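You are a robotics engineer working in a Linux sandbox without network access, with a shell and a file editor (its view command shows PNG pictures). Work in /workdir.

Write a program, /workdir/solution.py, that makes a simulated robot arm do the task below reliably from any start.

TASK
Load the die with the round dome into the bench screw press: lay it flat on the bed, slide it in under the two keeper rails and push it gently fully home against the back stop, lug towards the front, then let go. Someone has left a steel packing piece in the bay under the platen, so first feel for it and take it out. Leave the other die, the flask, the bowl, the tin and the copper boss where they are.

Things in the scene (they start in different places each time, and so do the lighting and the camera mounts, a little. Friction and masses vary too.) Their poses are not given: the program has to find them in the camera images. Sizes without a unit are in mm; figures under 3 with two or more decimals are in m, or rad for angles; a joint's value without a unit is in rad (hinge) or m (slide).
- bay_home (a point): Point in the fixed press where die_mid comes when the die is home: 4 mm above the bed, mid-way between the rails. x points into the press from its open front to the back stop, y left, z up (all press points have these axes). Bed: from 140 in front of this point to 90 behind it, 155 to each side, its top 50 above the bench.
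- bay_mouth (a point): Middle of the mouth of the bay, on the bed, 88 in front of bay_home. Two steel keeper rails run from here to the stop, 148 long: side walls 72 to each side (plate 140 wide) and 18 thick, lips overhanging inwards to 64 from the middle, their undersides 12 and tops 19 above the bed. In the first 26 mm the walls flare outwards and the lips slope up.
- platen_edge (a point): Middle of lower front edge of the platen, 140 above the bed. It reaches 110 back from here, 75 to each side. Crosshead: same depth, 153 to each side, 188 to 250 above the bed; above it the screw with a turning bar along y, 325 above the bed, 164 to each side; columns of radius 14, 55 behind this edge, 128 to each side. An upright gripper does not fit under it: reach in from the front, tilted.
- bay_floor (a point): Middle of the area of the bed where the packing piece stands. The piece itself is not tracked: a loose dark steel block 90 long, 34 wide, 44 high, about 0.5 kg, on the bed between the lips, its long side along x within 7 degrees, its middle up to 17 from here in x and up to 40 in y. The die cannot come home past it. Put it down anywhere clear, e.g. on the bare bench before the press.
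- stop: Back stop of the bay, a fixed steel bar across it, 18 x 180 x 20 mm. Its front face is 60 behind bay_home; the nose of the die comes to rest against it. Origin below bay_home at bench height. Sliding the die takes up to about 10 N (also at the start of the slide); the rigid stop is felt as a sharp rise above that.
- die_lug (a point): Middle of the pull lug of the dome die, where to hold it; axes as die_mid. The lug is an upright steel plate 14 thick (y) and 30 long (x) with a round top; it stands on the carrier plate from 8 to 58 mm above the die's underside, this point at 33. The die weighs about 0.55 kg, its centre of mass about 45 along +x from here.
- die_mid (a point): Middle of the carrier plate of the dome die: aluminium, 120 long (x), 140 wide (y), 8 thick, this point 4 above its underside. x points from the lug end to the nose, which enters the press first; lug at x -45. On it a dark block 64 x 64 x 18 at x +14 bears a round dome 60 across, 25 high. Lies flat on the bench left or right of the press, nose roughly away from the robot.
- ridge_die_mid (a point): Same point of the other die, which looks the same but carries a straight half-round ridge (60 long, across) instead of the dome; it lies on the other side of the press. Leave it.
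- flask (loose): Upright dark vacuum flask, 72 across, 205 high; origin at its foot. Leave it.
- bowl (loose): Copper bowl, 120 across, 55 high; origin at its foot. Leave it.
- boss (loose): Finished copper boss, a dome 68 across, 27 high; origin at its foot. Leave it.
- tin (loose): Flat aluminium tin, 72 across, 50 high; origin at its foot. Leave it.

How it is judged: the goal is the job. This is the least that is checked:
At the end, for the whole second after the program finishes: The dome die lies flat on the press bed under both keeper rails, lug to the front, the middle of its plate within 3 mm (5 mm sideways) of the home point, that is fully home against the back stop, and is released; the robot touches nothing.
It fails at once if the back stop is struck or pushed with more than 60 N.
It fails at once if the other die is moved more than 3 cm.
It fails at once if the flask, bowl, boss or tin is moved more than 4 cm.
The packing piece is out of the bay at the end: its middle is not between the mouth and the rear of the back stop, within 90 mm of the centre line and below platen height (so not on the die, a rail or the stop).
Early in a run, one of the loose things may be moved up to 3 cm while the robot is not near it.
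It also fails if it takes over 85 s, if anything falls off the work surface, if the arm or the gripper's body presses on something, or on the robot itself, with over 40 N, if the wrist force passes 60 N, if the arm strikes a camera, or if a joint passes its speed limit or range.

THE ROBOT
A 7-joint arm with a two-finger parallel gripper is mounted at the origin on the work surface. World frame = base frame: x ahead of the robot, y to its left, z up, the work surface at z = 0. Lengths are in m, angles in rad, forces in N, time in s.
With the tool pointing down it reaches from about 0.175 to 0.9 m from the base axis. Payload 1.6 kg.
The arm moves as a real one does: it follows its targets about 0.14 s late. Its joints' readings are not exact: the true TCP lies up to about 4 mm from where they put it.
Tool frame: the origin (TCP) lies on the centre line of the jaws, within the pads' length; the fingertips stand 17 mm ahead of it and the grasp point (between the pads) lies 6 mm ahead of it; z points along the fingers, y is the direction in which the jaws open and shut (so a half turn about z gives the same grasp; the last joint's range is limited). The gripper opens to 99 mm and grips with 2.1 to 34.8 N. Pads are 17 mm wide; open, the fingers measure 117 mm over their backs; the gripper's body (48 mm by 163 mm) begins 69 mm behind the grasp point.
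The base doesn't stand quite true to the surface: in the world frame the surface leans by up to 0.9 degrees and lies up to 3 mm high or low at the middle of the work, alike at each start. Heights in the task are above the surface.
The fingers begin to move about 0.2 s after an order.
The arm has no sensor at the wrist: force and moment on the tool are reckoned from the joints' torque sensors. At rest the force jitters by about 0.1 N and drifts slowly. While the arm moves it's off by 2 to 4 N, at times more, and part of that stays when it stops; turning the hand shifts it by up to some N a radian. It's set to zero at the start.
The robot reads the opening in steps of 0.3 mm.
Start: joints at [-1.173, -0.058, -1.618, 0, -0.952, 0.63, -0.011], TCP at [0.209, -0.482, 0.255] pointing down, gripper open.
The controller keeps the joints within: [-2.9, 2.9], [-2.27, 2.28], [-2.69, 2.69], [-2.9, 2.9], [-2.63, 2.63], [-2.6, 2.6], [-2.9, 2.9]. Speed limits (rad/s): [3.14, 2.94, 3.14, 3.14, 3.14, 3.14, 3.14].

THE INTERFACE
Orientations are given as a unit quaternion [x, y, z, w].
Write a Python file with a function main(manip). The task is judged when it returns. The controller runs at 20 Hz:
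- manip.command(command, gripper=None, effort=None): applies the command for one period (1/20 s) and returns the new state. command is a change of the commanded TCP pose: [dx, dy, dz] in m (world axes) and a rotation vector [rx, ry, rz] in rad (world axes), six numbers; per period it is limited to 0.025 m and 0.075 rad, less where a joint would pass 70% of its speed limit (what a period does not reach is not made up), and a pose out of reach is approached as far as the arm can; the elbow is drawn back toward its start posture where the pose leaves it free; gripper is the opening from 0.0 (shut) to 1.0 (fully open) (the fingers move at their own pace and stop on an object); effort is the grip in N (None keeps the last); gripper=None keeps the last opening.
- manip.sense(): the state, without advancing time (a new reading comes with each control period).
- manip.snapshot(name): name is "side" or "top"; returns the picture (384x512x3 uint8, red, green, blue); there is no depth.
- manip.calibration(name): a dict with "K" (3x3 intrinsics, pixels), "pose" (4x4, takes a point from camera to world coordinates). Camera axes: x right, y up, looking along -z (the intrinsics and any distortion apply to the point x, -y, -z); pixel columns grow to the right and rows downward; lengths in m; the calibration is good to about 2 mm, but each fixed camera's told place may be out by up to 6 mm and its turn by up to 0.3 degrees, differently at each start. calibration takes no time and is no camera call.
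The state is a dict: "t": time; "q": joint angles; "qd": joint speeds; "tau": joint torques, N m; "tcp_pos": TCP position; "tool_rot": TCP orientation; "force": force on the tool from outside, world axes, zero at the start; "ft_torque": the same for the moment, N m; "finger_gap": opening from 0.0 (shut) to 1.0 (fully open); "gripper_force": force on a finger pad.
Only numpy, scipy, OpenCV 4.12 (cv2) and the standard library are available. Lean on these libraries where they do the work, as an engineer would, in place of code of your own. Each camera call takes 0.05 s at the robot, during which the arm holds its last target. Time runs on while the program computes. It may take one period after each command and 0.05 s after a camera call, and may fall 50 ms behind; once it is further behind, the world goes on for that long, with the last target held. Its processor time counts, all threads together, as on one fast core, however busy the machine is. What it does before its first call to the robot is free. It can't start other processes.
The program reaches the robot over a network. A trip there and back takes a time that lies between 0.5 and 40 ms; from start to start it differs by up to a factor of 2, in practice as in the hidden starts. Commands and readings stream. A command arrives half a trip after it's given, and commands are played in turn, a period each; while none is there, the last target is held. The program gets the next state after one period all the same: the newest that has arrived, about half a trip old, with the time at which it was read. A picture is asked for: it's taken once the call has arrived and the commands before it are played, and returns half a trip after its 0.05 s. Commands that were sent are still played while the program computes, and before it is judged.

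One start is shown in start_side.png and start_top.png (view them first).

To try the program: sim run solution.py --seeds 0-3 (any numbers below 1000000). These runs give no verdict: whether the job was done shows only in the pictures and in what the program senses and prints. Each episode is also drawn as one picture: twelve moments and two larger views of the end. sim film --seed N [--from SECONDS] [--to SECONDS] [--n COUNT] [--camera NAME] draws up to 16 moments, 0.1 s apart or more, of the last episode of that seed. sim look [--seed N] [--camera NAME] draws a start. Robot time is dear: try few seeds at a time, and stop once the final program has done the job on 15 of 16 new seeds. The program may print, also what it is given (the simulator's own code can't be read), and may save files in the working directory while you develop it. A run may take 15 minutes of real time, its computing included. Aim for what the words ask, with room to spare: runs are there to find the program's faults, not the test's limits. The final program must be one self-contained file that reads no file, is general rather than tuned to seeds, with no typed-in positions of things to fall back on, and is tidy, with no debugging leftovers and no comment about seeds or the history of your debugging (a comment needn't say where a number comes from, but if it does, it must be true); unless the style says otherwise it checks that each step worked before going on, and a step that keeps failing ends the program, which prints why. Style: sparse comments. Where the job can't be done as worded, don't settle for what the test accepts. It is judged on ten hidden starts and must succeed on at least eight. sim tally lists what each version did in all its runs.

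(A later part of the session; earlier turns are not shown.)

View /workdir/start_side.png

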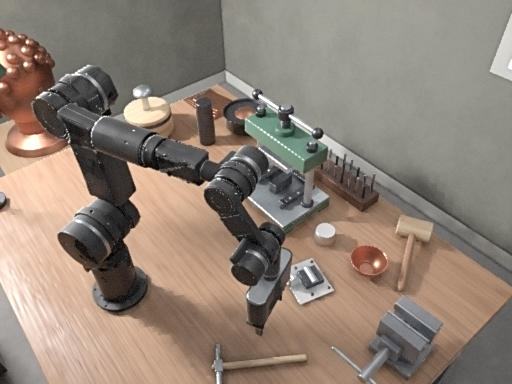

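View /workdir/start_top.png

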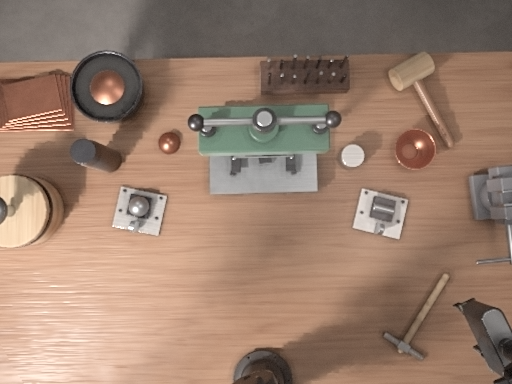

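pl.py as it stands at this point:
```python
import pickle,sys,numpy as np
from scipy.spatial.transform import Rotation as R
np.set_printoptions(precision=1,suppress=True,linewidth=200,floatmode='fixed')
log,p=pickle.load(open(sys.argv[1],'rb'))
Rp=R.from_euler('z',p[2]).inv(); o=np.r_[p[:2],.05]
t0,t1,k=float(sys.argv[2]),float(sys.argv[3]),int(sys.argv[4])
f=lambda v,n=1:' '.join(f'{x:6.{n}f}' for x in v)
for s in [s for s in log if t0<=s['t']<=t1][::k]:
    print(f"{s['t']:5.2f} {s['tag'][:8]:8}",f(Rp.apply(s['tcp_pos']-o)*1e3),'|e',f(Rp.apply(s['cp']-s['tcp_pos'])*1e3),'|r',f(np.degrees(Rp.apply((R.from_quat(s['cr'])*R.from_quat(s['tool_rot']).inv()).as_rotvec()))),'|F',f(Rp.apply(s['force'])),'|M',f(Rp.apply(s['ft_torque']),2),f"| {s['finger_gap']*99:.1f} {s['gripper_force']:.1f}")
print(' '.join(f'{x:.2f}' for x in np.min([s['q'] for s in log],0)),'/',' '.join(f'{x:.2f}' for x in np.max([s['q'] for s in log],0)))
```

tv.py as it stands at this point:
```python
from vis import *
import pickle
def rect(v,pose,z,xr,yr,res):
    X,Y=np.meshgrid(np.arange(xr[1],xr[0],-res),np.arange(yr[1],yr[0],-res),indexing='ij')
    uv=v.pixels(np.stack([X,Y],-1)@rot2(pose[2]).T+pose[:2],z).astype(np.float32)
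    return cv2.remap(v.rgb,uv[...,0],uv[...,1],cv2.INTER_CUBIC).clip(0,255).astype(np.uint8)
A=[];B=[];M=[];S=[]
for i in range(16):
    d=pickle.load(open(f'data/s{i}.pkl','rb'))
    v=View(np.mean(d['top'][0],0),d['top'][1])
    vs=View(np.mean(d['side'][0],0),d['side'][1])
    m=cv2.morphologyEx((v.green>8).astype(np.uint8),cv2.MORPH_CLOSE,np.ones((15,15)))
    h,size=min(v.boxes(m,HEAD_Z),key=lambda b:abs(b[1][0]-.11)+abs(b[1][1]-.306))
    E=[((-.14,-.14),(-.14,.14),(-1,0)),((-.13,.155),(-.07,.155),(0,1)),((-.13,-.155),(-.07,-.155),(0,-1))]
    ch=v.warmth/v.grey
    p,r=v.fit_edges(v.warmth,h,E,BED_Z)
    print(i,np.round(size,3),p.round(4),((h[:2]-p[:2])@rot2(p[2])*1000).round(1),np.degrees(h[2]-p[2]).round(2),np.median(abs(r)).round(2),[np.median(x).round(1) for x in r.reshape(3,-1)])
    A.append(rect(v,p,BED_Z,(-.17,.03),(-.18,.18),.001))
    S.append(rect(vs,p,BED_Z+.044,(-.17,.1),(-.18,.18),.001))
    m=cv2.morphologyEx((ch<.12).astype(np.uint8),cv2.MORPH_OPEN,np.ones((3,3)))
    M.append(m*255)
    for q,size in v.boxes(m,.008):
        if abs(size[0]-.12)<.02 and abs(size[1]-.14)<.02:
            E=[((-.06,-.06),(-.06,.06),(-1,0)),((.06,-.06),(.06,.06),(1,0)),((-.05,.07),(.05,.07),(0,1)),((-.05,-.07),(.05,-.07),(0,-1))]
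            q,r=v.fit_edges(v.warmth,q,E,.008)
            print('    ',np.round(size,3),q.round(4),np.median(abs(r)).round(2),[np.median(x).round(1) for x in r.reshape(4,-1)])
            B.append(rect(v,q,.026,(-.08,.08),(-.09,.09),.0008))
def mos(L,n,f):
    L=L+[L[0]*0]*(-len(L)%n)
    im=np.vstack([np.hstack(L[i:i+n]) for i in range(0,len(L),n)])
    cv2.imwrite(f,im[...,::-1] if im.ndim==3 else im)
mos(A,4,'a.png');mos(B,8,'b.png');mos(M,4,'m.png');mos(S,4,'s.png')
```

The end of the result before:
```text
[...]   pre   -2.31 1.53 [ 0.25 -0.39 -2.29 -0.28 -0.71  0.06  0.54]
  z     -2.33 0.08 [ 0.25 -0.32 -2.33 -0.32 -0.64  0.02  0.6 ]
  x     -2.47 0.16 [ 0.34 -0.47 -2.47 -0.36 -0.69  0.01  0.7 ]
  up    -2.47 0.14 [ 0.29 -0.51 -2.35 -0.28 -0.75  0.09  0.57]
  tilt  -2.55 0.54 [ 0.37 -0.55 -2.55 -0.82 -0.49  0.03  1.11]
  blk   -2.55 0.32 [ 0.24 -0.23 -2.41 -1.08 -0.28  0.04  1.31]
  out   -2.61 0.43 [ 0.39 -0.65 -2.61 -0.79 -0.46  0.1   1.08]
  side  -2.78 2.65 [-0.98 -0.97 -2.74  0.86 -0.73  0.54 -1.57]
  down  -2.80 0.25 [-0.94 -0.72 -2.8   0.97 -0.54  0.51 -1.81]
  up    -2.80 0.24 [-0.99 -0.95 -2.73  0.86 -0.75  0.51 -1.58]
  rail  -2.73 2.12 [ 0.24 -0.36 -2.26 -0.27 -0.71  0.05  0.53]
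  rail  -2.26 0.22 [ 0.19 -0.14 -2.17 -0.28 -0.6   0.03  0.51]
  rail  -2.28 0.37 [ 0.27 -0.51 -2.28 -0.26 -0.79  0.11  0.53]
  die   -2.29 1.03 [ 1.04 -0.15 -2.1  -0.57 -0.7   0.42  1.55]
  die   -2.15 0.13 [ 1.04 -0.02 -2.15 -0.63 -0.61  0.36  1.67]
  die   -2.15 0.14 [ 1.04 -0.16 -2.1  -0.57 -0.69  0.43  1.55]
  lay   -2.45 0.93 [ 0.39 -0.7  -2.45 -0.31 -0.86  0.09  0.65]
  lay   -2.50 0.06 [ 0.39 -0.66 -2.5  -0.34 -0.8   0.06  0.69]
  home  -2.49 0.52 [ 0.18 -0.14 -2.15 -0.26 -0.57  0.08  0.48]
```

```bash
cd /workdir; cat > solution.py <<'E'
"""Clear the packing piece out of the screw press and load the dome die.

The top camera finds the press and the dies. Touching the bed and the rails corrects
the camera's error; the packing piece and the back stop are found by feel.
"""
import cv2
import numpy as np
from scipy import ndimage, optimize
from scipy.spatial.transform import Rotation

DT = 0.05
X, Y, Z = np.eye(3)

# Press frame: origin on the bed under the home point.
BED_HEIGHT, BED_FRONT, BED_HALF = 0.050, -0.140, 0.155
HEAD_HEIGHT, HEAD_HALF = BED_HEIGHT + 0.250, (0.055, 0.153)
MOUTH_X, LIP_Y, LIP_TOP = -0.088, 0.064, 0.019
PIECE_WIDTH, PIECE_HEIGHT = 0.034, 0.044

# Die frame: origin under the middle of the plate.
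PLATE_HALF, PLATE_TOP = (0.060, 0.070), 0.008
FORM_X, FORM_HALF = 0.014, 0.032
LUG_X, LUG_Z, LUG_TOP, LUG_WIDTH = -0.045, 0.033, 0.058, 0.014

OPENING, GRIP = 0.099, 34.8
GRASP_AHEAD, TIP_AHEAD, PAD_HALF = 0.006, 0.017, 0.0085

# The elbow folds to its limit if the hand is tilted far while near the base.
WORK_TILT, BAY_TILT, CARRY_TILT = np.radians([30, 48, 12])


class Failure(Exception):
    pass


def require(ok, why):
    if not ok:
        raise Failure(why)


def rot2(a):
    return np.array([[np.cos(a), -np.sin(a)], [np.sin(a), np.cos(a)]])


def tip_drop(tilt):
    return TIP_AHEAD * np.cos(tilt) + PAD_HALF * np.sin(tilt)


def tip_reach(tilt):
    return TIP_AHEAD * np.sin(tilt) + PAD_HALF * np.cos(tilt)


class Frame:
    def __init__(self, pose, height):
        self.origin = np.array([pose[0], pose[1], height])
        self.rot = Rotation.from_euler("z", pose[2])
        self.x, self.y = self.rot.apply([X, Y])

    def at(self, x, y, z):
        return self.origin + self.rot.apply([x, y, z])

    def local(self, point):
        return self.rot.inv().apply(point - self.origin)

    def hand(self, tilt):
        """Fingers down, tilted towards +x, jaws along y."""
        return self.rot * Rotation.from_euler("y", np.pi - tilt)


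class TopView:
    CELL = 0.003

    def __init__(self, manip):
        calibration = manip.calibration("top")
        self.K, self.pose = np.array(calibration["K"]), np.array(calibration["pose"])
        r, g, b = cv2.split(np.mean([manip.snapshot("top") for _ in range(2)], 0).astype(np.float32))
        self.grey = (r + g + b) / 3
        self.wood = np.clip((r - (g + b) / 2) / (self.grey + 5), 0, 0.3)
        self.green = np.clip((g - np.maximum(r, b)) / (self.grey + 5), 0, 0.12)

    def sample(self, channel, xy, z, pose=(0, 0, 0)):
        xy = xy @ rot2(pose[2]).T + pose[:2]
        points = np.concatenate([xy, np.full(xy.shape[:-1] + (1,), z)], -1)
        uvw = (points - self.pose[:3, 3]) @ self.pose[:3, :3] * [1, -1, -1] @ self.K.T
        return ndimage.map_coordinates(channel, [uvw[..., 1] / uvw[..., 2], uvw[..., 0] / uvw[..., 2]], order=1)

    def grid(self, low, high):
        return np.stack(np.meshgrid(*(np.arange(a, b, self.CELL) for a, b in zip(low, high)), indexing="ij"), -1)

    def search(self, channel, z, low, high, pattern, half):
        """Best (x, y, yaw) and score of a pattern lying at height z within the bounds."""
        cells, patch = self.grid(low, high), self.grid(-np.array(half), half)
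        plan = self.sample(channel, cells, z)
        best = None, -1
        for yaw in np.arange(-0.7, 0.71, 0.05):
            template = pattern(patch @ rot2(yaw)).astype(np.float32)
            _, score, _, (j, i) = cv2.minMaxLoc(cv2.matchTemplate(plan, template, cv2.TM_CCOEFF_NORMED))
            if score > best[1]:
                best = np.append(cells[i, j] - patch[0, 0], yaw), score
        return best

    def fit_edges(self, pose, edges, z):
        """Fit (x, y, yaw) to metal edges (from, to, outward normal) seen against the bench."""
        points = np.vstack([np.linspace(a, b, 24) for a, b, _ in edges])
        normals = np.repeat([n for _, _, n in edges], 24, 0)
        for reach in (0.016, 0.009, 0.009):
            steps = np.arange(-reach, reach, 0.00025)
            profiles = self.sample(self.wood, points[:, None] + steps[:, None] * normals[:, None], z, pose)
            shift = steps[ndimage.gaussian_filter1d(profiles, 8, order=1, mode="nearest").argmax(1)]
            seen = (points + shift[:, None] * normals) @ rot2(pose[2]).T + pose[:2]
            fit = optimize.least_squares(
                lambda p: 1000 * (((seen - p[:2]) @ rot2(p[2]) - points) * normals).sum(1), pose, loss="soft_l1")
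            pose = fit.x
        require(np.median(np.abs(fit.fun)) < 4, "an outline in the top picture does not fit its model")
        return pose

    def find_press(self):
        pose, score = self.search(self.green, HEAD_HEIGHT, (0.2, -0.5), (0.95, 0.5),
                                  lambda p: (np.abs(p) < HEAD_HALF).all(-1), (0.11, 0.19))
        require(score > 0.45, "the press is not in the top picture")
        edges = [((BED_FRONT, -0.14), (BED_FRONT, 0.14), (-1, 0))]
        edges += [((-0.13, s * BED_HALF), (-0.07, s * BED_HALF), (0, s)) for s in (1, -1)]
        return self.fit_edges(pose, edges, BED_HEIGHT)

    def find_die(self, press, side):
        def pattern(p):
            return (np.abs(p) < PLATE_HALF).all(-1) - 0.5 * (np.abs(p - (FORM_X, 0)) < FORM_HALF).all(-1)

        y0, y1 = sorted(press[1] + side * np.array([BED_HALF - 0.03, 0.6]))
        metal = self.grey * np.clip((0.2 - self.wood) / 0.1, 0, 1)
        pose, score = self.search(metal, PLATE_TOP, (0.15, y0), (press[0] + 0.1, y1), pattern, (0.09, 0.09))
        require(score > 0.55, "a die is not in the top picture")
        a, b = PLATE_HALF
        edges = [((s * a, -0.06), (s * a, 0.06), (s, 0)) for s in (1, -1)]
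        edges += [((-0.05, s * b), (0.05, s * b), (0, s)) for s in (1, -1)]
        return self.fit_edges(pose, edges, PLATE_TOP)

    def roundness(self, die):
        """Share of the form's shading that changes across the die; a ridge has almost none."""
        shade = self.sample(self.grey, self.grid((FORM_X - 0.024, -0.018), (FORM_X + 0.025, 0.019)), 0.036, die)
        return shade.var(1).mean() / shade.var()

    def find_dome_die(self, press):
        ridge, dome = sorted((self.find_die(press, side) for side in (1, -1)), key=self.roundness)
        require(self.roundness(dome) > 2 * self.roundness(ridge), "cannot tell the dome from the ridge")
        return dome


class Arm:
    def __init__(self, manip):
        self.manip = manip
        self.state = manip.sense()
        self.adopt_reading()

    @property
    def pos(self):
        return np.array(self.state["tcp_pos"])

    @property
    def force(self):
        return np.array(self.state["force"])

    @property
    def gap(self):
        return self.state["finger_gap"] * OPENING

    def adopt_reading(self):
        self.target, self.target_rot = self.pos, Rotation.from_quat(self.state["tool_rot"])

    def step(self, shift=(0, 0, 0), turn=(0, 0, 0), **gripper):
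        self.state = self.manip.command(np.r_[shift, turn], **gripper)
        self.target = self.target + shift
        self.target_rot = Rotation.from_rotvec(turn) * self.target_rot

    def wait(self, seconds):
        for _ in range(round(seconds / DT)):
            self.step()

    def mean_force(self, periods=4):
        readings = []
        for _ in range(periods):
            self.step()
            readings.append(self.force)
        return np.mean(readings, 0)

    def jaws(self, gap, effort=None):
        self.step(gripper=float(np.clip(gap / OPENING, 0, 1)), effort=effort)

    def grasp(self, width, what):
        self.jaws(0, GRIP)
        self.wait(0.75)
        require(abs(self.gap - width) < 0.004, f"the jaws shut to {1000 * self.gap:.0f} mm, not on {what}")

    def release(self, gap):
        self.jaws(gap)
        self.wait(0.5)
        require(self.gap > gap - 0.005, "the jaws did not open")

    def move(self, pos, rot=None, speed=0.15):
        """Straight move at the given mean speed; backs off and fails on a collision."""
        shift = pos - self.target
        turn = np.zeros(3) if rot is None else (rot * self.target_rot.inv()).as_rotvec()
        length = np.linalg.norm(shift)
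        seconds = max(length / speed, np.linalg.norm(turn) / 0.6, 0.2 + 1.6 * np.sqrt(length))
        start = self.force
        for part in np.diff(1 - np.cos(np.linspace(0, np.pi, int(seconds / DT) + 2))) / 2:
            self.step(part * shift, part * turn)
            if np.linalg.norm(self.force - start) > 25:
                self.step(self.pos - self.target)
                raise Failure("the hand ran into something")

    def go(self, pos, rot=None, speed=0.15):
        """Free move that makes up any motion the controller dropped."""
        rot = self.target_rot if rot is None else rot
        for _ in range(3):
            self.move(pos, rot, speed)
            self.wait(0.35)
            twist = (rot * Rotation.from_quat(self.state["tool_rot"]).inv()).magnitude()
            if np.linalg.norm(self.pos - pos) < 0.004 and twist < 0.015:
                return
            self.wait(0.3)
            self.adopt_reading()
        raise Failure("the arm cannot reach its pose")

    def touch(self, direction, reach, speed=0.015, threshold=5.0):
        """Creep until something pushes back; the state at the contact, or None."""
        self.wait(0.15)
        history = [self.mean_force(3)] * 10
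        steps = int(np.ceil(reach / speed / DT))
        for i in range(steps + 4):
            self.step(direction * reach / steps * (i < steps))
            history.append(self.force)
            if (np.median(history[-14:-4], 0) - self.force) @ direction > threshold:
                contact = self.state
                self.step(direction * ((self.pos - self.target) @ direction - 0.0003))
                return contact
        return None

    def find_surface(self, direction, reach, what, **options):
        contact = self.touch(direction, reach, **options)
        require(contact is not None, f"did not feel {what}")
        return np.array(contact["tcp_pos"])


def touch_bed(arm, press):
    """Correct the press frame in z and x on the top and the front of the bed."""
    drop, reach = tip_drop(WORK_TILT), tip_reach(WORK_TILT)
    arm.jaws(0, GRIP)
    arm.move(press.at(-0.14, 0, 0.07), press.hand(WORK_TILT), 0.25)
    arm.go(press.at(-0.12, 0, drop + 0.016), press.hand(WORK_TILT))
    press.origin += Z * (press.local(arm.find_surface(-Z, 0.034, "the bed"))[2] - drop)

    clear = BED_FRONT - reach - 0.020
    arm.move(press.at(-0.125, 0, drop + 0.012))
    arm.move(press.at(clear - 0.004, 0, drop + 0.010))
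    arm.go(press.at(clear, 0, drop - 0.014))
    front = press.local(arm.find_surface(press.x, 0.040, "the front of the bed"))[0] + reach
    press.origin += press.x * (front - BED_FRONT)
    arm.move(arm.target - 0.008 * press.x)
    arm.move(press.at(BED_FRONT - reach - 0.008, 0, 0.06))


def touch_rails(arm, press):
    """Centre the press frame between the two lips."""
    x, z = -0.055, tip_drop(WORK_TILT) + 0.006
    arm.jaws(0, GRIP)
    arm.move(press.at(-0.09, 0.015, z + 0.035), press.hand(WORK_TILT))
    arm.go(press.at(x, LIP_Y - 0.030, z), press.hand(WORK_TILT))
    left = press.local(arm.find_surface(press.y, 0.040, "the left rail"))[1]
    arm.go(press.at(x, left - 2 * LIP_Y + 0.030, z))
    right = press.local(arm.find_surface(-press.y, 0.030, "the right rail"))[1]
    require(0.095 < left - right < 2 * LIP_Y, "the rails are not as far apart as they should be")
    press.origin += press.y * (left + right) / 2
    arm.move(press.at(-0.075, -0.02, z + 0.025))
    arm.move(press.at(-0.17, 0, 0.08))


def centre_on_piece(arm, press):
    """Close slowly until a pad meets the piece, then shift the jaws to its middle."""
    rest, order, pushes = arm.mean_force(), arm.gap, []
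    while order > PIECE_WIDTH - 0.016 and arm.state["gripper_force"] < 0.5:
        order -= 0.0025
        arm.jaws(order, 10)
    if arm.state["gripper_force"] < 0.5:
        return False
    for _ in range(6):
        pushes.append((arm.force - rest) @ press.y)
        arm.step()
    play = max(arm.gap - PIECE_WIDTH, 0) / 2
    if play > 0.005:
        arm.move(arm.target - np.sign(np.mean(pushes)) * play * press.y)
    return True


def feel_for_piece(arm, press):
    """Lower the open jaws in the bay; if a finger lands on the piece, try again over that finger."""
    x, drop = -0.024, tip_drop(BAY_TILT)
    high, low = PIECE_HEIGHT + 0.006 + drop, LIP_TOP + 0.006 + drop
    arm.jaws(OPENING)
    arm.move(press.at(-0.11, 0, high), press.hand(BAY_TILT))
    places = [0.0, 0.035, -0.035]
    while places:
        y = places.pop(0)
        arm.go(press.at(x, y, high), press.hand(BAY_TILT), 0.1)
        moment = np.array(arm.state["ft_torque"])
        contact = arm.touch(-Z, high - low, speed=0.02)
        if contact is not None:
            side = (contact["ft_torque"] - moment) @ press.x
            places.sort(key=lambda p: -side * p)
        elif centre_on_piece(arm, press):
            return
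        arm.jaws(OPENING)
        arm.move(press.at(x, y, high))
    raise Failure("did not find the packing piece in the bay")


def remove_piece(arm, press, side):
    feel_for_piece(arm, press)
    arm.grasp(PIECE_WIDTH, "the packing piece")
    x, y, z = press.local(arm.target)
    arm.move(press.at(x, y, z + 0.004))
    arm.move(press.at(x - 0.025, y / 2, z + 0.005))
    arm.go(press.at(-0.105, 0, z + 0.005))
    arm.find_surface(-Z, 0.015, "the packing piece come down on the bed", threshold=3.5)

    # Take it again, more upright and by its middle, to set it down near the base.
    arm.release(0.06)
    z = tip_drop(CARRY_TILT) + 0.016
    arm.go(press.at(-0.088, 0, z), press.hand(CARRY_TILT))
    arm.grasp(PIECE_WIDTH, "the packing piece")
    arm.move(press.at(-0.092, 0, z + 0.025))
    arm.move(press.at(-0.25, 0.07 * side, z + 0.025), speed=0.2)
    arm.go(press.at(-0.25, 0.07 * side, z - BED_HEIGHT + 0.012))
    require(abs(arm.gap - PIECE_WIDTH) < 0.004, "lost the packing piece")
    arm.find_surface(-Z, 0.025, "the packing piece come down on the bench", threshold=3.5)
    arm.release(0.06)
    arm.move(arm.target + 0.085 * Z)


def pick_die(arm, die):
    """Grasp the lug at a height felt from the plate, and lift the die."""
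    x = LUG_X - GRASP_AHEAD * np.sin(WORK_TILT)
    drop = tip_drop(WORK_TILT)
    arm.jaws(0.05)
    arm.move(die.at(x - 0.02, 0, LUG_TOP + drop + 0.04), die.hand(WORK_TILT), 0.25)
    arm.go(die.at(x, 0, PLATE_TOP + drop + 0.014), die.hand(WORK_TILT))
    plate = die.local(arm.find_surface(-Z, 0.030, "the die's plate"))[2] - drop
    die.origin += Z * (plate - PLATE_TOP)
    hold = np.array([x, 0, LUG_Z + GRASP_AHEAD * np.cos(WORK_TILT)])
    arm.go(die.at(*hold))
    arm.grasp(LUG_WIDTH, "the lug")
    arm.move(arm.target + (BED_HEIGHT + 0.035) * Z, speed=0.08)
    require(abs(arm.gap - LUG_WIDTH) < 0.004, "lost the die")
    return hold


def lay_die(arm, press, hold):
    """Set the nose on the bed before the mouth; returns the force with the die hanging free."""
    x = MOUTH_X - PLATE_HALF[0] - 0.007 + hold[0]
    arm.move(press.at(x - 0.005, 0, hold[2] + 0.035), press.hand(WORK_TILT), 0.15)
    arm.go(press.at(x, 0, hold[2] + 0.010), press.hand(WORK_TILT))
    require(abs(arm.gap - LUG_WIDTH) < 0.004, "lost the die")
    hanging = arm.mean_force()
    arm.find_surface(-Z, 0.018, "the die come down on the bed", speed=0.008, threshold=3.0)
    return hanging


def slide_home(arm, press, hold, hanging):
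    """Slide in, yielding sideways and keeping the die lightly down, until the stop is felt."""
    load = np.zeros(3)
    for _ in range(int(16 / DT)):
        left = hold[0] - press.local(arm.pos)[0]
        force = press.rot.inv().apply(arm.force - hanging)
        load += 0.5 * (force - load)
        if -force[0] > 18:
            arm.step(press.x * ((arm.pos - arm.target) @ press.x + 0.0005))
            return left
        require(left > -0.012, "did not feel the back stop")
        speed = np.clip(1.5 * (left - 0.008), 0.006, 0.03)
        sideways = 0.0006 * (load[1] - np.clip(load[1], -2.5, 2.5))
        upward = 0.0006 * (load[2] - 3.5)
        arm.step(DT * press.rot.apply([speed, *np.clip([sideways, upward], -0.005, 0.005)]))
    raise Failure("the die does not slide")


def load_die(manip):
    arm = Arm(manip)
    view = TopView(manip)
    seen_press = view.find_press()
    side = np.sign(view.find_dome_die(seen_press)[1] - seen_press[1])
    press = Frame(seen_press, BED_HEIGHT)

    touch_bed(arm, press)
    remove_piece(arm, press, -side)
    touch_rails(arm, press)

    # The camera's error, felt at the press, applies to the die too.
    error = press.origin - [*seen_press[:2], BED_HEIGHT]
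    die = Frame(TopView(manip).find_die(seen_press, side), 0)
    die.origin += error
    hold = pick_die(arm, die)

    hanging = lay_die(arm, press, hold)
    short = slide_home(arm, press, hold, hanging)
    require(short < 0.008, f"the die stuck {1000 * short:.0f} mm short of home")
    arm.wait(0.3)
    arm.release(0.045)
    arm.go(arm.target - 0.09 * press.x + 0.06 * Z)


def main(manip):
    try:
        load_die(manip)
        print("The dome die is home and the packing piece is on the bench.")
    except Failure as why:
        print(f"Stopped: {why}.")
E
cat > tv2.py <<'E'
from solution import *
import pickle,glob,time,sys
class M:
    def __init__(s,d): s.d=d; s.i=0
    def calibration(s,n): return s.d[n][1]
    def snapshot(s,n): s.i+=1; return s.d[n][0][s.i%2]
os_=TopView.search
def se(s,*a):
    r=os_(s,*a); print('%.2f'%r[1],end=' '); return r
TopView.search=se
np.set_printoptions(precision=4,suppress=True)
for i in range(16):
    t=time.process_time();v=TopView(M(pickle.load(open(f'data/s{i}.pkl','rb'))))
    p=v.find_press(); ds=[v.find_die(p,s) for s in(1,-1)]
    print(i,p,*ds,['%.2f'%v.roundness(d) for d in ds],round(time.process_time()-t,2))
E
python3 tv2.py
```

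```text
0.78 1.00 
Traceback (most recent call last):
  File "/workdir/tv2.py", line 14, in <module>
    p=v.find_press(); ds=[v.find_die(p,s) for s in(1,-1)]
                          ~~~~~~~~~~^^^^^
  File "/workdir/solution.py", line 136, in find_die
    return self.fit_edges(pose, edges, PLATE_TOP)
           ~~~~~~~~~~~~~~^^^^^^^^^^^^^^^^^^^^^^^^
  File "/workdir/solution.py", line 114, in fit_edges
    require(np.median(np.abs(fit.fun)) < 4, "an outline in the top picture does not fit its model")
    ~~~~~~~^^^^^^^^^^^^^^^^^^^^^^^^^^^^^^^^^^^^^^^^^^^^^^^^^^^^^^^^^^^^^^^^^^^^^^^^^^^^^^^^^^^^^^^^
  File "/workdir/solution.py", line 38, in require
    raise Failure(why)
solution.Failure: an outline in the top picture does not fit its model
```

```bash
cd /workdir; python3 - <<'E'
s=open('solution.py').read()
s=s.replace("""        plan = self.sample(channel, cells, z)
""","""        plan = self.sample(channel, cells, z)
        plan[::2] += 0.05 * plan.max()  # the normalised score is undefined on blank areas
""")
open('solution.py','w').write(s)
E
python3 tv2.py
```

```text
0.78 0.93 0.92 0 [ 0.6677 -0.0168 -0.147 ] [ 0.4786  0.3692 -0.1979] [ 0.4952 -0.3673 -0.3027] ['0.01', '0.51'] 0.26
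0.79 0.92 0.93 1 [0.6517 0.0461 0.1383] [0.4691 0.3214 0.0214] [ 0.4557 -0.3128 -0.0267] ['0.44', '0.00'] 0.22
0.77 0.90 0.90 2 [ 0.6515 -0.0146 -0.121 ] [0.4642 0.3519 0.0779] [ 0.4729 -0.3299 -0.2077] ['0.01', '0.43'] 0.19
0.79 0.92 0.92 3 [ 0.6357 -0.0239  0.0273] [0.4855 0.3135 0.271 ] [ 0.467  -0.3402  0.0159] ['0.01', '0.47'] 0.23
0.77 0.91 0.91 4 [ 0.6746  0.001  -0.1285] [ 0.4904  0.3421 -0.0184] [ 0.4607 -0.3213 -0.0814] ['0.52', '0.01'] 0.22
0.80 0.91 0.91 5 [ 0.6698  0.0248 -0.0674] [0.4448 0.3706 0.1985] [ 0.4644 -0.3102 -0.1643] ['0.01', '0.54'] 0.22
0.75 0.90 0.90 6 [ 0.6557 -0.0146 -0.0315] [0.478  0.3147 0.1725] [ 0.4397 -0.3151  0.2122] ['0.00', '0.57'] 0.25
0.77 0.92 0.93 7 [ 0.6611  0.0306 -0.0771] [ 0.4866  0.3357 -0.1277] [ 0.4559 -0.3456  0.0354] ['0.46', '0.00'] 0.25
0.80 0.91 0.91 8 [0.6481 0.0369 0.0846] [ 0.4485  0.3371 -0.0488] [ 0.4511 -0.3615 -0.1495] ['0.01', '0.49'] 0.22
0.79 0.92 0.90 9 [ 0.6807 -0.0144  0.0805] [0.45   0.3392 0.1656] [ 0.447  -0.3178 -0.2609] ['0.00', '0.46'] 0.25
0.77 0.92 0.93 10 [ 0.6794 -0.0232 -0.1074] [ 0.4676  0.3681 -0.1034] [ 0.4735 -0.3241  0.257 ] ['0.50', '0.01'] 0.21
0.78 0.92 0.91 11 [ 0.6307  0.0001 -0.1383] [0.4897 0.3467 0.0058] [ 0.4737 -0.3553  0.1742] ['0.50', '0.01'] 0.22
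0.81 0.93 0.94 12 [ 0.6436  0.0393 -0.0975] [0.4963 0.3652 0.0165] [ 0.4465 -0.3503 -0.0316] ['0.67', '0.01'] 0.18
0.79 0.92 0.92 13 [ 0.6776  0.0311 -0.0748] [0.5001 0.3731 0.1833] [ 0.4494 -0.3422 -0.0558] ['0.56', '0.00'] 0.29
0.77 0.92 0.93 14 [ 0.6691 -0.0058  0.111 ] [ 0.465   0.3494 -0.2615] [ 0.4774 -0.3223  0.0057] ['0.56', '0.00'] 0.19
0.76 0.92 0.92 15 [ 0.6642  0.0289 -0.1324] [0.467  0.3725 0.2025] [ 0.4729 -0.3111  0.2335] ['0.51', '0.01'] 0.19
```

```bash
cd /workdir; cat > hook.py <<'E'

import sys, pickle, os
_main = main
def main(manip):
    log=[]; arms=[]; frames=[]
    st=Arm.step; fi=Frame.__init__
    def step(s,*a,**k):
        st(s,*a,**k)
        f=sys._getframe(1); names=[]
        while f.f_code.co_name not in('load_die','main'): names.append(f.f_code.co_name); f=f.f_back
        log.append(dict(s.state,cp=s.target,cr=s.target_rot.as_quat(),tag='/'.join(names[::-1][:3])))
    def init(s,p,h): fi(s,p,h); frames.append((s,np.array(p)))
    Arm.step=step; Frame.__init__=init
    try: _main(manip)
    finally:
        d={c:([manip.snapshot(c) for _ in range(2)],manip.calibration(c)) for c in('top','side')}
        k=int(abs(d['top'][1]['pose'][0,3])*1e6)
        pr,seen=frames[0]
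        print('KEY',k,'offset',np.round(1e3*(pr.origin-[*seen[:2],.05]),1),'seen',seen.round(3),[(f.origin.round(4),p[2].round(2)) for f,p in frames[1:]])
        pickle.dump((log,np.r_[pr.origin,seen[2]],d,seen),open('data/k%d.pkl'%k,'wb'))
E
cat > go.sh <<'E'
cat solution.py hook.py > dev.py
sim run dev.py --seeds $1 | tee run.log
python3 - <<'P'
import re,os
for b in open('run.log').read().split('seed ')[1:]:
    m=re.match(r'(\d+):.*KEY (\d+)',b,re.S)
    if m: os.rename(f'data/k{m[2]}.pkl',f'data/r{m[1]}.pkl')
P
E
cat > pl.py <<'E'
import pickle,sys,numpy as np,itertools
from scipy.spatial.transform import Rotation as R
log,p,_,_=pickle.load(open(f'data/r{sys.argv[1]}.pkl','rb'))
Rp=R.from_euler('z',p[3]).inv(); o=p[:3]
f=lambda v,n=1:' '.join(f'{x:5.{n}f}' for x in v)
def row(s): return ' '.join([f"{s['t']:5.2f} {s['tag'][-26:]:26}",f(Rp.apply(s['tcp_pos']-o)*1e3),'|e',f(Rp.apply(s['cp']-s['tcp_pos'])*1e3),'|r',f(np.degrees(Rp.apply((R.from_quat(s['cr'])*R.from_quat(s['tool_rot']).inv()).as_rotvec()))),'|F',f(Rp.apply(s['force'])),'|M',f(Rp.apply(s['ft_torque']),2),f"| {s['finger_gap']*99:.1f} {s['gripper_force']:.1f} q3 {s['q'][2]:.2f}"])
if len(sys.argv)==2:
    for k,g in itertools.groupby(log,lambda s:s['tag']): print(row(list(g)[-1]))
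else:
    t0,t1,k=float(sys.argv[2]),float(sys.argv[3]),int(sys.argv[4])
    for s in [s for s in log if t0<=s['t']<=t1][::k]: print(row(s))
E
bash go.sh 0; python3 pl.py 0
```

```text
seed 0: ran (7.04 s, 0.17 s of it while the program computed)
  peaks (forces smoothed over 0.04 s; joint_speed as a share of its limit): {'wrist_N': 25.34, 'joint_speed': 0.31}
  printed:
    Stopped: the hand ran into something.
    KEY 478075 offset [0.  0.  2.3] seen [ 0.668 -0.017 -0.147] []
seed 0 drawn, picture: /workdir/pics/film_19_0.png
1 run
 0.38 touch_bed/jaws             -386.1 -526.8 202.7 |e   0.0  -0.0  -0.0 |r   0.0  -0.0  -0.0 |F  -0.0  -0.1   0.1 |M -0.01  0.00  0.01 | 99.0 0.0 q3 -1.62
 2.77 touch_bed/move             -144.6  -6.8  69.0 |e   4.6   6.8  -1.3 |r  -0.2  -0.4   0.7 |F  -7.3  -2.9  -4.5 |M -0.27  1.75 -0.56 | 0.3 0.0 q3 -2.24
 3.33 touch_bed/go/move          -124.7  -0.6  38.8 |e   4.7   0.6  -6.1 |r   0.0  -0.1   0.0 |F  -7.1  -3.5  -4.4 |M -0.33  1.74 -0.61 | 0.3 0.0 q3 -2.23
 3.67 touch_bed/go/wait          -119.6  -0.3  33.8 |e  -0.4   0.3  -1.1 |r  -0.0   0.1   0.0 |F  -8.0  -3.3  -4.9 |M -0.29  1.89 -0.62 | 0.3 0.0 q3 -2.22
 5.17 uch_bed/find_surface/touch -119.5  -0.5  18.8 |e  -0.5   0.5   0.5 |r   0.0   0.1   0.0 |F -21.1  -4.9  17.6 |M -0.58  2.12 -0.75 | 0.3 10.7 q3 -2.23
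 5.42 touch_bed/move             -120.4  -0.5  21.1 |e   0.8   0.1  -0.8 |r   0.0   0.1  -0.0 |F  -7.0  -4.4  -4.3 |M -0.48  1.69 -0.66 | 0.3 0.0 q3 -2.23
```

```bash
cd /workdir; python3 pl.py 0 3.3 6 1;python3 pl.py 0 0 3.3 6
```

```text
 3.33 touch_bed/go/move          -124.7  -0.6  38.8 |e   4.7   0.6  -6.1 |r   0.0  -0.1   0.0 |F  -7.1  -3.5  -4.4 |M -0.33  1.74 -0.61 | 0.3 0.0 q3 -2.23
 3.38 touch_bed/go/wait          -123.3  -0.7  34.9 |e   3.3   0.7  -2.2 |r   0.1  -0.2   0.0 |F  -7.2  -4.3  -4.3 |M -0.46  1.70 -0.65 | 0.3 0.0 q3 -2.22
 3.42 touch_bed/go/wait          -122.3  -0.8  32.4 |e   2.3   0.8   0.2 |r   0.1  -0.3   0.0 |F  -7.6  -4.0  -4.8 |M -0.41  1.81 -0.67 | 0.3 0.0 q3 -2.22
 3.48 touch_bed/go/wait          -121.6  -0.8  31.5 |e   1.6   0.8   1.2 |r   0.1  -0.3   0.0 |F  -8.4  -3.2  -3.7 |M -0.33  1.88 -0.63 | 0.3 0.0 q3 -2.22
 3.52 touch_bed/go/wait          -121.0  -0.7  31.7 |e   1.0   0.7   0.9 |r   0.1  -0.2   0.0 |F  -8.4  -2.7  -3.8 |M -0.24  1.88 -0.59 | 0.3 0.0 q3 -2.22
 3.58 touch_bed/go/wait          -120.4  -0.5  32.5 |e   0.4   0.5   0.2 |r   0.0  -0.0   0.0 |F  -8.6  -2.9  -4.2 |M -0.24  1.95 -0.61 | 0.3 0.0 q3 -2.22
 3.62 touch_bed/go/wait          -119.9  -0.4  33.2 |e  -0.1   0.4  -0.6 |r   0.0   0.1   0.0 |F  -7.9  -3.9  -5.0 |M -0.36  1.89 -0.66 | 0.3 0.0 q3 -2.22
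 3.67 touch_bed/go/wait          -119.6  -0.3  33.8 |e  -0.4   0.3  -1.1 |r  -0.0   0.1   0.0 |F  -8.0  -3.3  -4.9 |M -0.29  1.89 -0.62 | 0.3 0.0 q3 -2.22
 3.73 uch_bed/find_surface/touch -119.5  -0.3  34.1 |e  -0.5   0.3  -1.4 |r  -0.0   0.2   0.0 |F  -7.9  -3.6  -5.2 |M -0.29  1.87 -0.63 | 0.3 0.0 q3 -2.22
 3.77 uch_bed/find_surface/touch -119.4  -0.3  34.1 |e  -0.6   0.3  -1.5 |r  -0.0   0.2   0.0 |F  -7.8  -3.4  -5.3 |M -0.27  1.88 -0.62 | 0.3 0.0 q3 -2.22
 3.83 uch_bed/find_surface/touch -119.4  -0.3  34.1 |e  -0.6   0.3  -1.5 |r  -0.0   0.2   0.0 |F  -8.0  -3.5  -5.3 |M -0.28  1.90 -0.63 | 0.3 0.0 q3 -2.22
 3.88 uch_bed/find_surface/touch -119.4  -0.3  34.1 |e  -0.6   0.3  -1.5 |r  -0.0   0.2   0.0 |F  -7.7  -3.6  -5.3 |M -0.28  1.89 -0.63 | 0.3 0.0 q3 -2.22
 3.92 uch_bed/find_surface/touch -119.4  -0.3  34.1 |e  -0.6   0.3  -1.4 |r  -0.0   0.2   0.0 |F  -8.0  -3.4  -5.2 |M -0.27  1.90 -0.62 | 0.3 0.0 q3 -2.22
 3.98 uch_bed/find_surface/touch -119.5  -0.3  33.9 |e  -0.5   0.3  -1.3 |r  -0.0   0.1   0.0 |F  -7.8  -3.4  -5.1 |M -0.28  1.90 -0.63 | 0.3 0.0 q3 -2.22
 4.03 uch_bed/find_surface/touch -119.5  -0.3  33.8 |e  -0.5   0.3  -1.9 |r  -0.0   0.1   0.0 |F  -8.0  -2.9  -5.0 |M -0.21  1.90 -0.60 | 0.3 0.0 q3 -2.22
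 4.08 uch_bed/find_surface/touch -119.5  -0.3  33.6 |e  -0.5   0.3  -2.4 |r  -0.0   0.1   0.0 |F  -8.2  -2.8  -4.9 |M -0.19  1.91 -0.59 | 0.3 0.0 q3 -2.22
 4.12 uch_bed/find_surface/touch -119.5  -0.3  33.4 |e  -0.5   0.3  -3.0 |r  -0.0   0.1   0.0 |F  -7.7  -3.2  -4.7 |M -0.26  1.84 -0.60 | 0.3 0.0 q3 -2.22
 4.17 uch_bed/find_surface/touch -119.2  -0.3  33.1 |e  -0.8   0.3  -3.4 |r  -0.0   0.1   0.0 |F  -7.8  -2.6  -4.7 |M -0.17  1.84 -0.56 | 0.3 0.0 q3 -2.22
 4.22 uch_bed/find_surface/touch -119.1  -0.3  32.6 |e  -0.9   0.3  -3.6 |r  -0.0   0.2   0.0 |F  -6.9  -2.7  -4.5 |M -0.16  1.71 -0.50 | 0.3 0.0 q3 -2.22
 4.28 uch_bed/find_surface/touch -119.2  -0.3  31.7 |e  -0.8   0.3  -3.5 |r  -0.0   0.1   0.0 |F  -6.6  -2.9  -4.6 |M -0.21  1.68 -0.53 | 0.3 0.0 q3 -2.22
 4.33 uch_bed/find_surface/touch -119.4  -0.4  30.7 |e  -0.6   0.4  -3.2 |r  -0.0   0.1   0.0 |F  -7.4  -3.1  -5.6 |M -0.21  1.83 -0.57 | 0.3 0.0 q3 -2.22
 4.38 uch_bed/find_surface/touch -119.6  -0.4  29.7 |e  -0.4   0.4  -3.0 |r   0.0   0.1   0.0 |F  -7.4  -3.5  -5.5 |M -0.28  1.86 -0.61 | 0.3 0.0 q3 -2.22
 4.42 uch_bed/find_surface/touch -119.7  -0.5  28.8 |e  -0.3   0.5  -2.8 |r   0.0   0.1   0.0 |F  -7.4  -3.2  -5.6 |M -0.22  1.85 -0.58 | 0.3 0.0 q3 -2.23
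 4.47 uch_bed/find_surface/touch -119.8  -0.5  28.0 |e  -0.2   0.5  -2.7 |r   0.0   0.1   0.0 |F  -6.8  -3.3  -5.0 |M -0.32  1.71 -0.59 | 0.3 0.0 q3 -2.23
 4.53 uch_bed/find_surface/touch -119.8  -0.5  27.3 |e  -0.2   0.5  -2.7 |r   0.0   0.1   0.0 |F  -6.9  -3.8  -4.0 |M -0.42  1.66 -0.62 | 0.3 0.0 q3 -2.23
 4.58 uch_bed/find_surface/touch -119.8  -0.6  26.5 |e  -0.2   0.6  -2.8 |r   0.0   0.1   0.0 |F  -6.9  -3.6  -4.5 |M -0.36  1.69 -0.58 | 0.3 0.0 q3 -2.23
 4.62 uch_bed/find_surface/touch -119.7  -0.6  25.8 |e  -0.3   0.6  -2.8 |r   0.0   0.1   0.0 |F  -7.5  -3.9  -4.1 |M -0.38  1.73 -0.64 | 0.3 0.0 q3 -2.23
 4.67 uch_bed/find_surface/touch -119.7  -0.6  25.1 |e  -0.3   0.6  -2.8 |r   0.0   0.1   0.0 |F  -7.7  -3.3  -4.4 |M -0.31  1.80 -0.62 | 0.3 0.0 q3 -2.23
 4.72 uch_bed/find_surface/touch -119.7  -0.6  24.4 |e  -0.3   0.6  -2.8 |r   0.0   0.1   0.0 |F  -7.4  -3.4  -3.9 |M -0.35  1.75 -0.61 | 0.3 0.0 q3 -2.23
 4.78 uch_bed/find_surface/touch -119.7  -0.7  23.6 |e  -0.3   0.7  -2.8 |r   0.0   0.1   0.0 |F  -7.2  -4.0  -4.2 |M -0.41  1.70 -0.62 | 0.3 0.0 q3 -2.23
 4.83 uch_bed/find_surface/touch -119.7  -0.7  22.9 |e  -0.3   0.7  -2.8 |r   0.0   0.1   0.0 |F  -7.3  -3.7  -4.4 |M -0.36  1.73 -0.62 | 0.3 0.0 q3 -2.23
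 4.88 uch_bed/find_surface/touch -119.8  -0.6  22.1 |e  -0.2   0.6  -2.8 |r   0.0   0.1   0.0 |F  -7.4  -3.9  -4.5 |M -0.37  1.76 -0.64 | 0.3 0.0 q3 -2.23
 4.92 uch_bed/find_surface/touch -119.8  -0.6  21.4 |e  -0.2   0.6  -2.8 |r   0.0   0.1   0.0 |F  -7.2  -3.3  -4.6 |M -0.28  1.74 -0.55 | 0.3 0.0 q3 -2.23
 4.97 uch_bed/find_surface/touch -119.8  -0.5  20.7 |e  -0.2   0.5  -2.8 |r   0.0   0.1   0.0 |F  -7.7  -3.6  -5.2 |M -0.30  1.86 -0.64 | 0.3 0.0 q3 -2.23
 5.03 uch_bed/find_surface/touch -119.8  -0.5  19.9 |e  -0.2   0.5  -2.8 |r   0.0   0.1   0.0 |F  -7.8  -3.7  -4.6 |M -0.35  1.83 -0.64 | 0.3 0.0 q3 -2.23
 5.08 uch_bed/find_surface/touch -119.7  -0.4  19.3 |e  -0.3   0.4  -2.9 |r   0.0   0.1   0.0 |F  -9.1  -4.7   0.3 |M -0.55  1.65 -0.70 | 0.3 2.2 q3 -2.23
 5.12 uch_bed/find_surface/touch -119.5  -0.5  19.0 |e  -0.5   0.5  -3.3 |r   0.0   0.1   0.0 |F -15.9  -4.4   9.7 |M -0.50  1.91 -0.67 | 0.3 7.0 q3 -2.23
 5.17 uch_bed/find_surface/touch -119.5  -0.5  18.8 |e  -0.5   0.5   0.5 |r   0.0   0.1   0.0 |F -21.1  -4.9  17.6 |M -0.58  2.12 -0.75 | 0.3 10.7 q3 -2.23
 5.22 touch_bed/move             -119.4  -0.4  18.8 |e  -0.8   0.4   0.9 |r   0.0   0.1   0.0 |F -22.4  -5.3  18.6 |M -0.69  2.24 -0.79 | 0.3 11.2 q3 -2.23
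 5.28 touch_bed/move             -119.5  -0.5  19.1 |e  -1.3   0.5   1.9 |r   0.0   0.1   0.0 |F -16.3  -4.4   7.9 |M -0.49  2.15 -0.68 | 0.3 5.9 q3 -2.23
 5.33 touch_bed/move             -119.5  -0.5  19.5 |e  -2.0   0.5   3.4 |r   0.0   0.1  -0.0 |F  -9.2  -3.8  -3.2 |M -0.35  1.93 -0.63 | 0.3 0.9 q3 -2.23
 5.38 touch_bed/move             -119.6  -0.4  20.2 |e  -2.9   0.4   4.9 |r   0.0   0.2  -0.0 |F  -7.2  -3.4  -4.0 |M -0.35  1.71 -0.60 | 0.3 0.0 q3 -2.23
 5.42 touch_bed/move             -120.4  -0.5  21.1 |e   0.8   0.1  -0.8 |r   0.0   0.1  -0.0 |F  -7.0  -4.4  -4.3 |M -0.48  1.69 -0.66 | 0.3 0.0 q3 -2.23
 0.38 touch_bed/jaws             -386.1 -526.8 202.7 |e   0.0  -0.0  -0.0 |r   0.0  -0.0  -0.0 |F  -0.0  -0.1   0.1 |M -0.01  0.00  0.01 | 99.0 0.0 q3 -1.62
 0.68 touch_bed/move             -383.5 -522.3 201.3 |e   6.8  15.6  -3.8 |r  -0.3  -0.7   1.6 |F  -1.0  -0.5  -0.7 |M -0.03  0.12 -0.01 | 76.4 0.0 q3 -1.63
 0.97 touch_bed/move             -365.3 -483.3 191.9 |e  15.2  33.6  -8.9 |r  -0.9  -1.7   3.6 |F  -1.2   0.4  -0.5 |M  0.13  0.19 -0.07 | 3.7 0.0 q3 -1.73
 1.27 touch_bed/move             -331.8 -411.8 174.0 |e  21.6  47.6 -12.9 |r  -1.3  -2.4   5.1 |F  -2.7  -0.7   0.5 |M -0.06  0.52 -0.07 | 0.3 0.0 q3 -1.88
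 1.57 touch_bed/move             -288.2 -317.7 150.1 |e  25.1  54.3 -14.9 |r  -1.5  -2.8   5.9 |F  -4.3  -0.4  -1.1 |M -0.00  0.86 -0.18 | 0.3 0.0 q3 -2.04
 1.88 touch_bed/move             -240.2 -215.4 124.2 |e  24.2  52.8 -14.9 |r  -1.5  -2.6   5.7 |F  -4.8  -0.6  -3.5 |M  0.11  1.06 -0.24 | 0.3 0.0 q3 -2.17
 2.17 touch_bed/move             -196.2 -120.4 100.1 |e  20.2  43.3 -12.6 |r  -1.2  -2.1   4.6 |F  -6.2  -1.7  -3.6 |M -0.09  1.40 -0.40 | 0.3 0.0 q3 -2.24
 2.48 touch_bed/move             -162.9 -46.9  80.3 |e  13.5  26.9  -7.5 |r  -0.8  -1.4   2.9 |F  -6.2  -3.3  -4.3 |M -0.32  1.52 -0.53 | 0.3 0.0 q3 -2.25
 2.77 touch_bed/move             -144.6  -6.8  69.0 |e   4.6   6.8  -1.3 |r  -0.2  -0.4   0.7 |F  -7.3  -2.9  -4.5 |M -0.27  1.75 -0.56 | 0.3 0.0 q3 -2.24
 3.08 touch_bed/go/move          -135.5  -0.2  63.7 |e   6.9   0.2 -16.1 |r  -0.1   0.3   0.0 |F  -5.0  -2.8  -4.3 |M -0.22  1.40 -0.44 | 0.3 0.0 q3 -2.23
```

```bash
cd /workdir; python3 - <<'E'
s=open('solution.py').read()
a=s.index("    def touch(self"); b=s.index("    def find_surface")
s=s[:a]+'''    def touch(self, direction, reach, speed=0.012, threshold=4.0, back=0.002):
        """Creep until something pushes back, then draw back; the state at the contact, or None."""
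        history = [self.mean_force(3)] * 10
        steps = int(np.ceil(reach / speed / DT))
        for i in range(steps + 4):
            self.step(direction * reach / steps * (i < steps))
            history.append(self.force)
            if (np.median(history[-14:-4], 0) - self.force) @ direction > threshold:
                contact = self.state
                self.step(direction * ((self.pos - self.target) @ direction - back))
                self.wait(0.2)
                return contact
        return None

    def set_down(self, reach, what):
        self.find_surface(-Z, reach, f"{what} come down", speed=0.007, threshold=3.5, back=0)

'''+s[b:]
s=s.replace('''arm.find_surface(-Z, 0.015, "the packing piece come down on the bed", threshold=3.5)''','''arm.set_down(0.012, "the packing piece")''')
s=s.replace('''arm.find_surface(-Z, 0.025, "the packing piece come down on the bench", threshold=3.5)''','''arm.set_down(0.022, "the packing piece")''')
s=s.replace('''arm.find_surface(-Z, 0.018, "the die come down on the bed", speed=0.008, threshold=3.0)''','''arm.set_down(0.014, "the die")''')
s=s.replace("hold[2] + 0.010","hold[2] + 0.007").replace("z - BED_HEIGHT + 0.012","z - BED_HEIGHT + 0.010")
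s=s.replace("0.0006 *","0.0002 *").replace("0.006, 0.03)","0.004, 0.03)").replace("high - low, speed=0.02","high - low, speed=0.014")
open('solution.py','w').write(s)
E
bash go.sh 0; python3 pl.py 0
```

```text
seed 0: ran (18.22 s)
  peaks (forces smoothed over 0.04 s; joint_speed as a share of its limit): {'wrist_N': 16.62, 'joint_speed': 0.43}
  printed:
    Stopped: the jaws shut to 41 mm, not on the packing piece.
    KEY 478075 offset [-4.7  0.7  2.5] seen [ 0.668 -0.017 -0.147] []
seed 0 drawn, picture: /workdir/pics/film_20_0.png
1 run
 0.20 touch_bed/jaws             -381.3 -526.8 202.5 |e   0.0  -0.0  -0.0 |r  -0.0  -0.0  -0.0 |F  -0.2  -0.1  -0.2 |M  0.00  0.00  0.00 | 99.0 0.0 q3 -1.62
 2.60 touch_bed/move             -139.8  -6.8  68.8 |e   4.6   6.8  -1.3 |r  -0.2  -0.4   0.7 |F  -6.1  -3.1  -4.7 |M -0.28  1.57 -0.54 | 0.3 0.0 q3 -2.24
 3.15 touch_bed/go/move          -119.9  -0.6  38.6 |e   4.7   0.6  -6.1 |r   0.0  -0.1   0.0 |F  -6.5  -4.7  -5.3 |M -0.50  1.68 -0.67 | 0.3 0.0 q3 -2.23
 3.50 touch_bed/go/wait          -114.8  -0.3  33.6 |e  -0.4   0.3  -1.1 |r  -0.0   0.1   0.0 |F  -8.5  -2.9  -3.2 |M -0.30  1.86 -0.64 | 0.3 0.0 q3 -2.22
 5.25 uch_bed/find_surface/touch -114.9  -0.4  20.3 |e  -0.3   0.4   0.7 |r   0.0   0.1  -0.0 |F  -7.8  -4.7  -4.0 |M -0.51  1.79 -0.69 | 0.3 0.0 q3 -2.23
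 6.25 touch_bed/move             -165.8  -0.2  29.8 |e  -9.2   0.2  -0.8 |r  -0.0   0.0  -0.0 |F  -6.9  -3.5  -4.8 |M -0.31  1.67 -0.56 | 0.3 0.0 q3 -2.34
 6.70 touch_bed/go/move          -172.8  -0.2  10.8 |e   1.7   0.2  -5.8 |r   0.1  -0.1  -0.0 |F  -6.2  -1.9  -4.7 |M -0.09  1.60 -0.45 | 0.3 0.0 q3 -2.37
 7.05 touch_bed/go/wait          -170.9  -0.3   5.4 |e  -0.1   0.3  -0.4 |r   0.0   0.0  -0.0 |F  -8.0  -3.7  -4.6 |M -0.33  1.89 -0.64 | 0.3 0.0 q3 -2.38
 8.90 uch_bed/find_surface/touch -156.4  -0.4   5.7 |e  -1.4   0.4  -0.7 |r  -0.1   0.1   0.1 |F  -7.2  -3.3  -4.0 |M -0.32  1.67 -0.58 | 0.3 0.0 q3 -2.34
 9.85 touch_bed/move             -162.6   0.2  52.8 |e  -1.3  -0.2   7.2 |r  -0.1   0.3  -0.0 |F  -5.8  -3.1  -2.7 |M -0.33  1.45 -0.52 | 0.3 0.0 q3 -2.32
 9.90 _piece/feel_for_piece/jaws -162.3   0.1  57.3 |e  -1.6  -0.1   2.7 |r  -0.1   0.4  -0.0 |F  -7.1  -4.0  -2.4 |M -0.50  1.57 -0.64 | 0.3 0.0 q3 -2.31
10.50 _piece/feel_for_piece/move -119.7  -3.9  65.5 |e   9.7   3.9   2.2 |r   0.3  -3.4   0.4 |F  -6.1  -3.2  -5.4 |M -0.14  1.85 -0.66 | 95.7 0.0 q3 -2.44
11.75 ve_piece/feel_for_piece/go -24.1  -0.3  68.6 |e   0.1   0.3  -0.9 |r  -0.0   0.1  -0.0 |F  -4.8  -3.6  -5.8 |M -0.14  1.73 -0.63 | 99.0 0.0 q3 -2.27
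13.90 piece/feel_for_piece/touch -24.0  -0.4  43.0 |e  -0.0   0.4  -0.3 |r   0.0   0.0  -0.0 |F  -5.8  -1.9  -4.0 |M  0.06  1.61 -0.44 | 99.0 0.5 q3 -2.30
15.80 _for_piece/centre_on_piece -23.9  -0.6  43.0 |e  -0.1   0.6  -0.3 |r   0.0   0.0   0.0 |F  -5.6  -3.8  -6.2 |M -0.22  1.87 -0.71 | 41.9 8.9 q3 -2.30
15.85 remove_piece/grasp/jaws    -23.9  -0.5  43.0 |e  -0.1   0.5  -0.3 |r   0.0   0.0   0.0 |F  -6.0  -4.1  -6.2 |M -0.27  1.94 -0.74 | 40.6 31.3 q3 -2.30
16.60 remove_piece/grasp/wait    -23.9  -0.5  43.0 |e  -0.1   0.5  -0.3 |r   0.0   0.0   0.0 |F  -6.0  -4.3  -6.4 |M -0.30  1.97 -0.79 | 40.6 31.2 q3 -2.30
```

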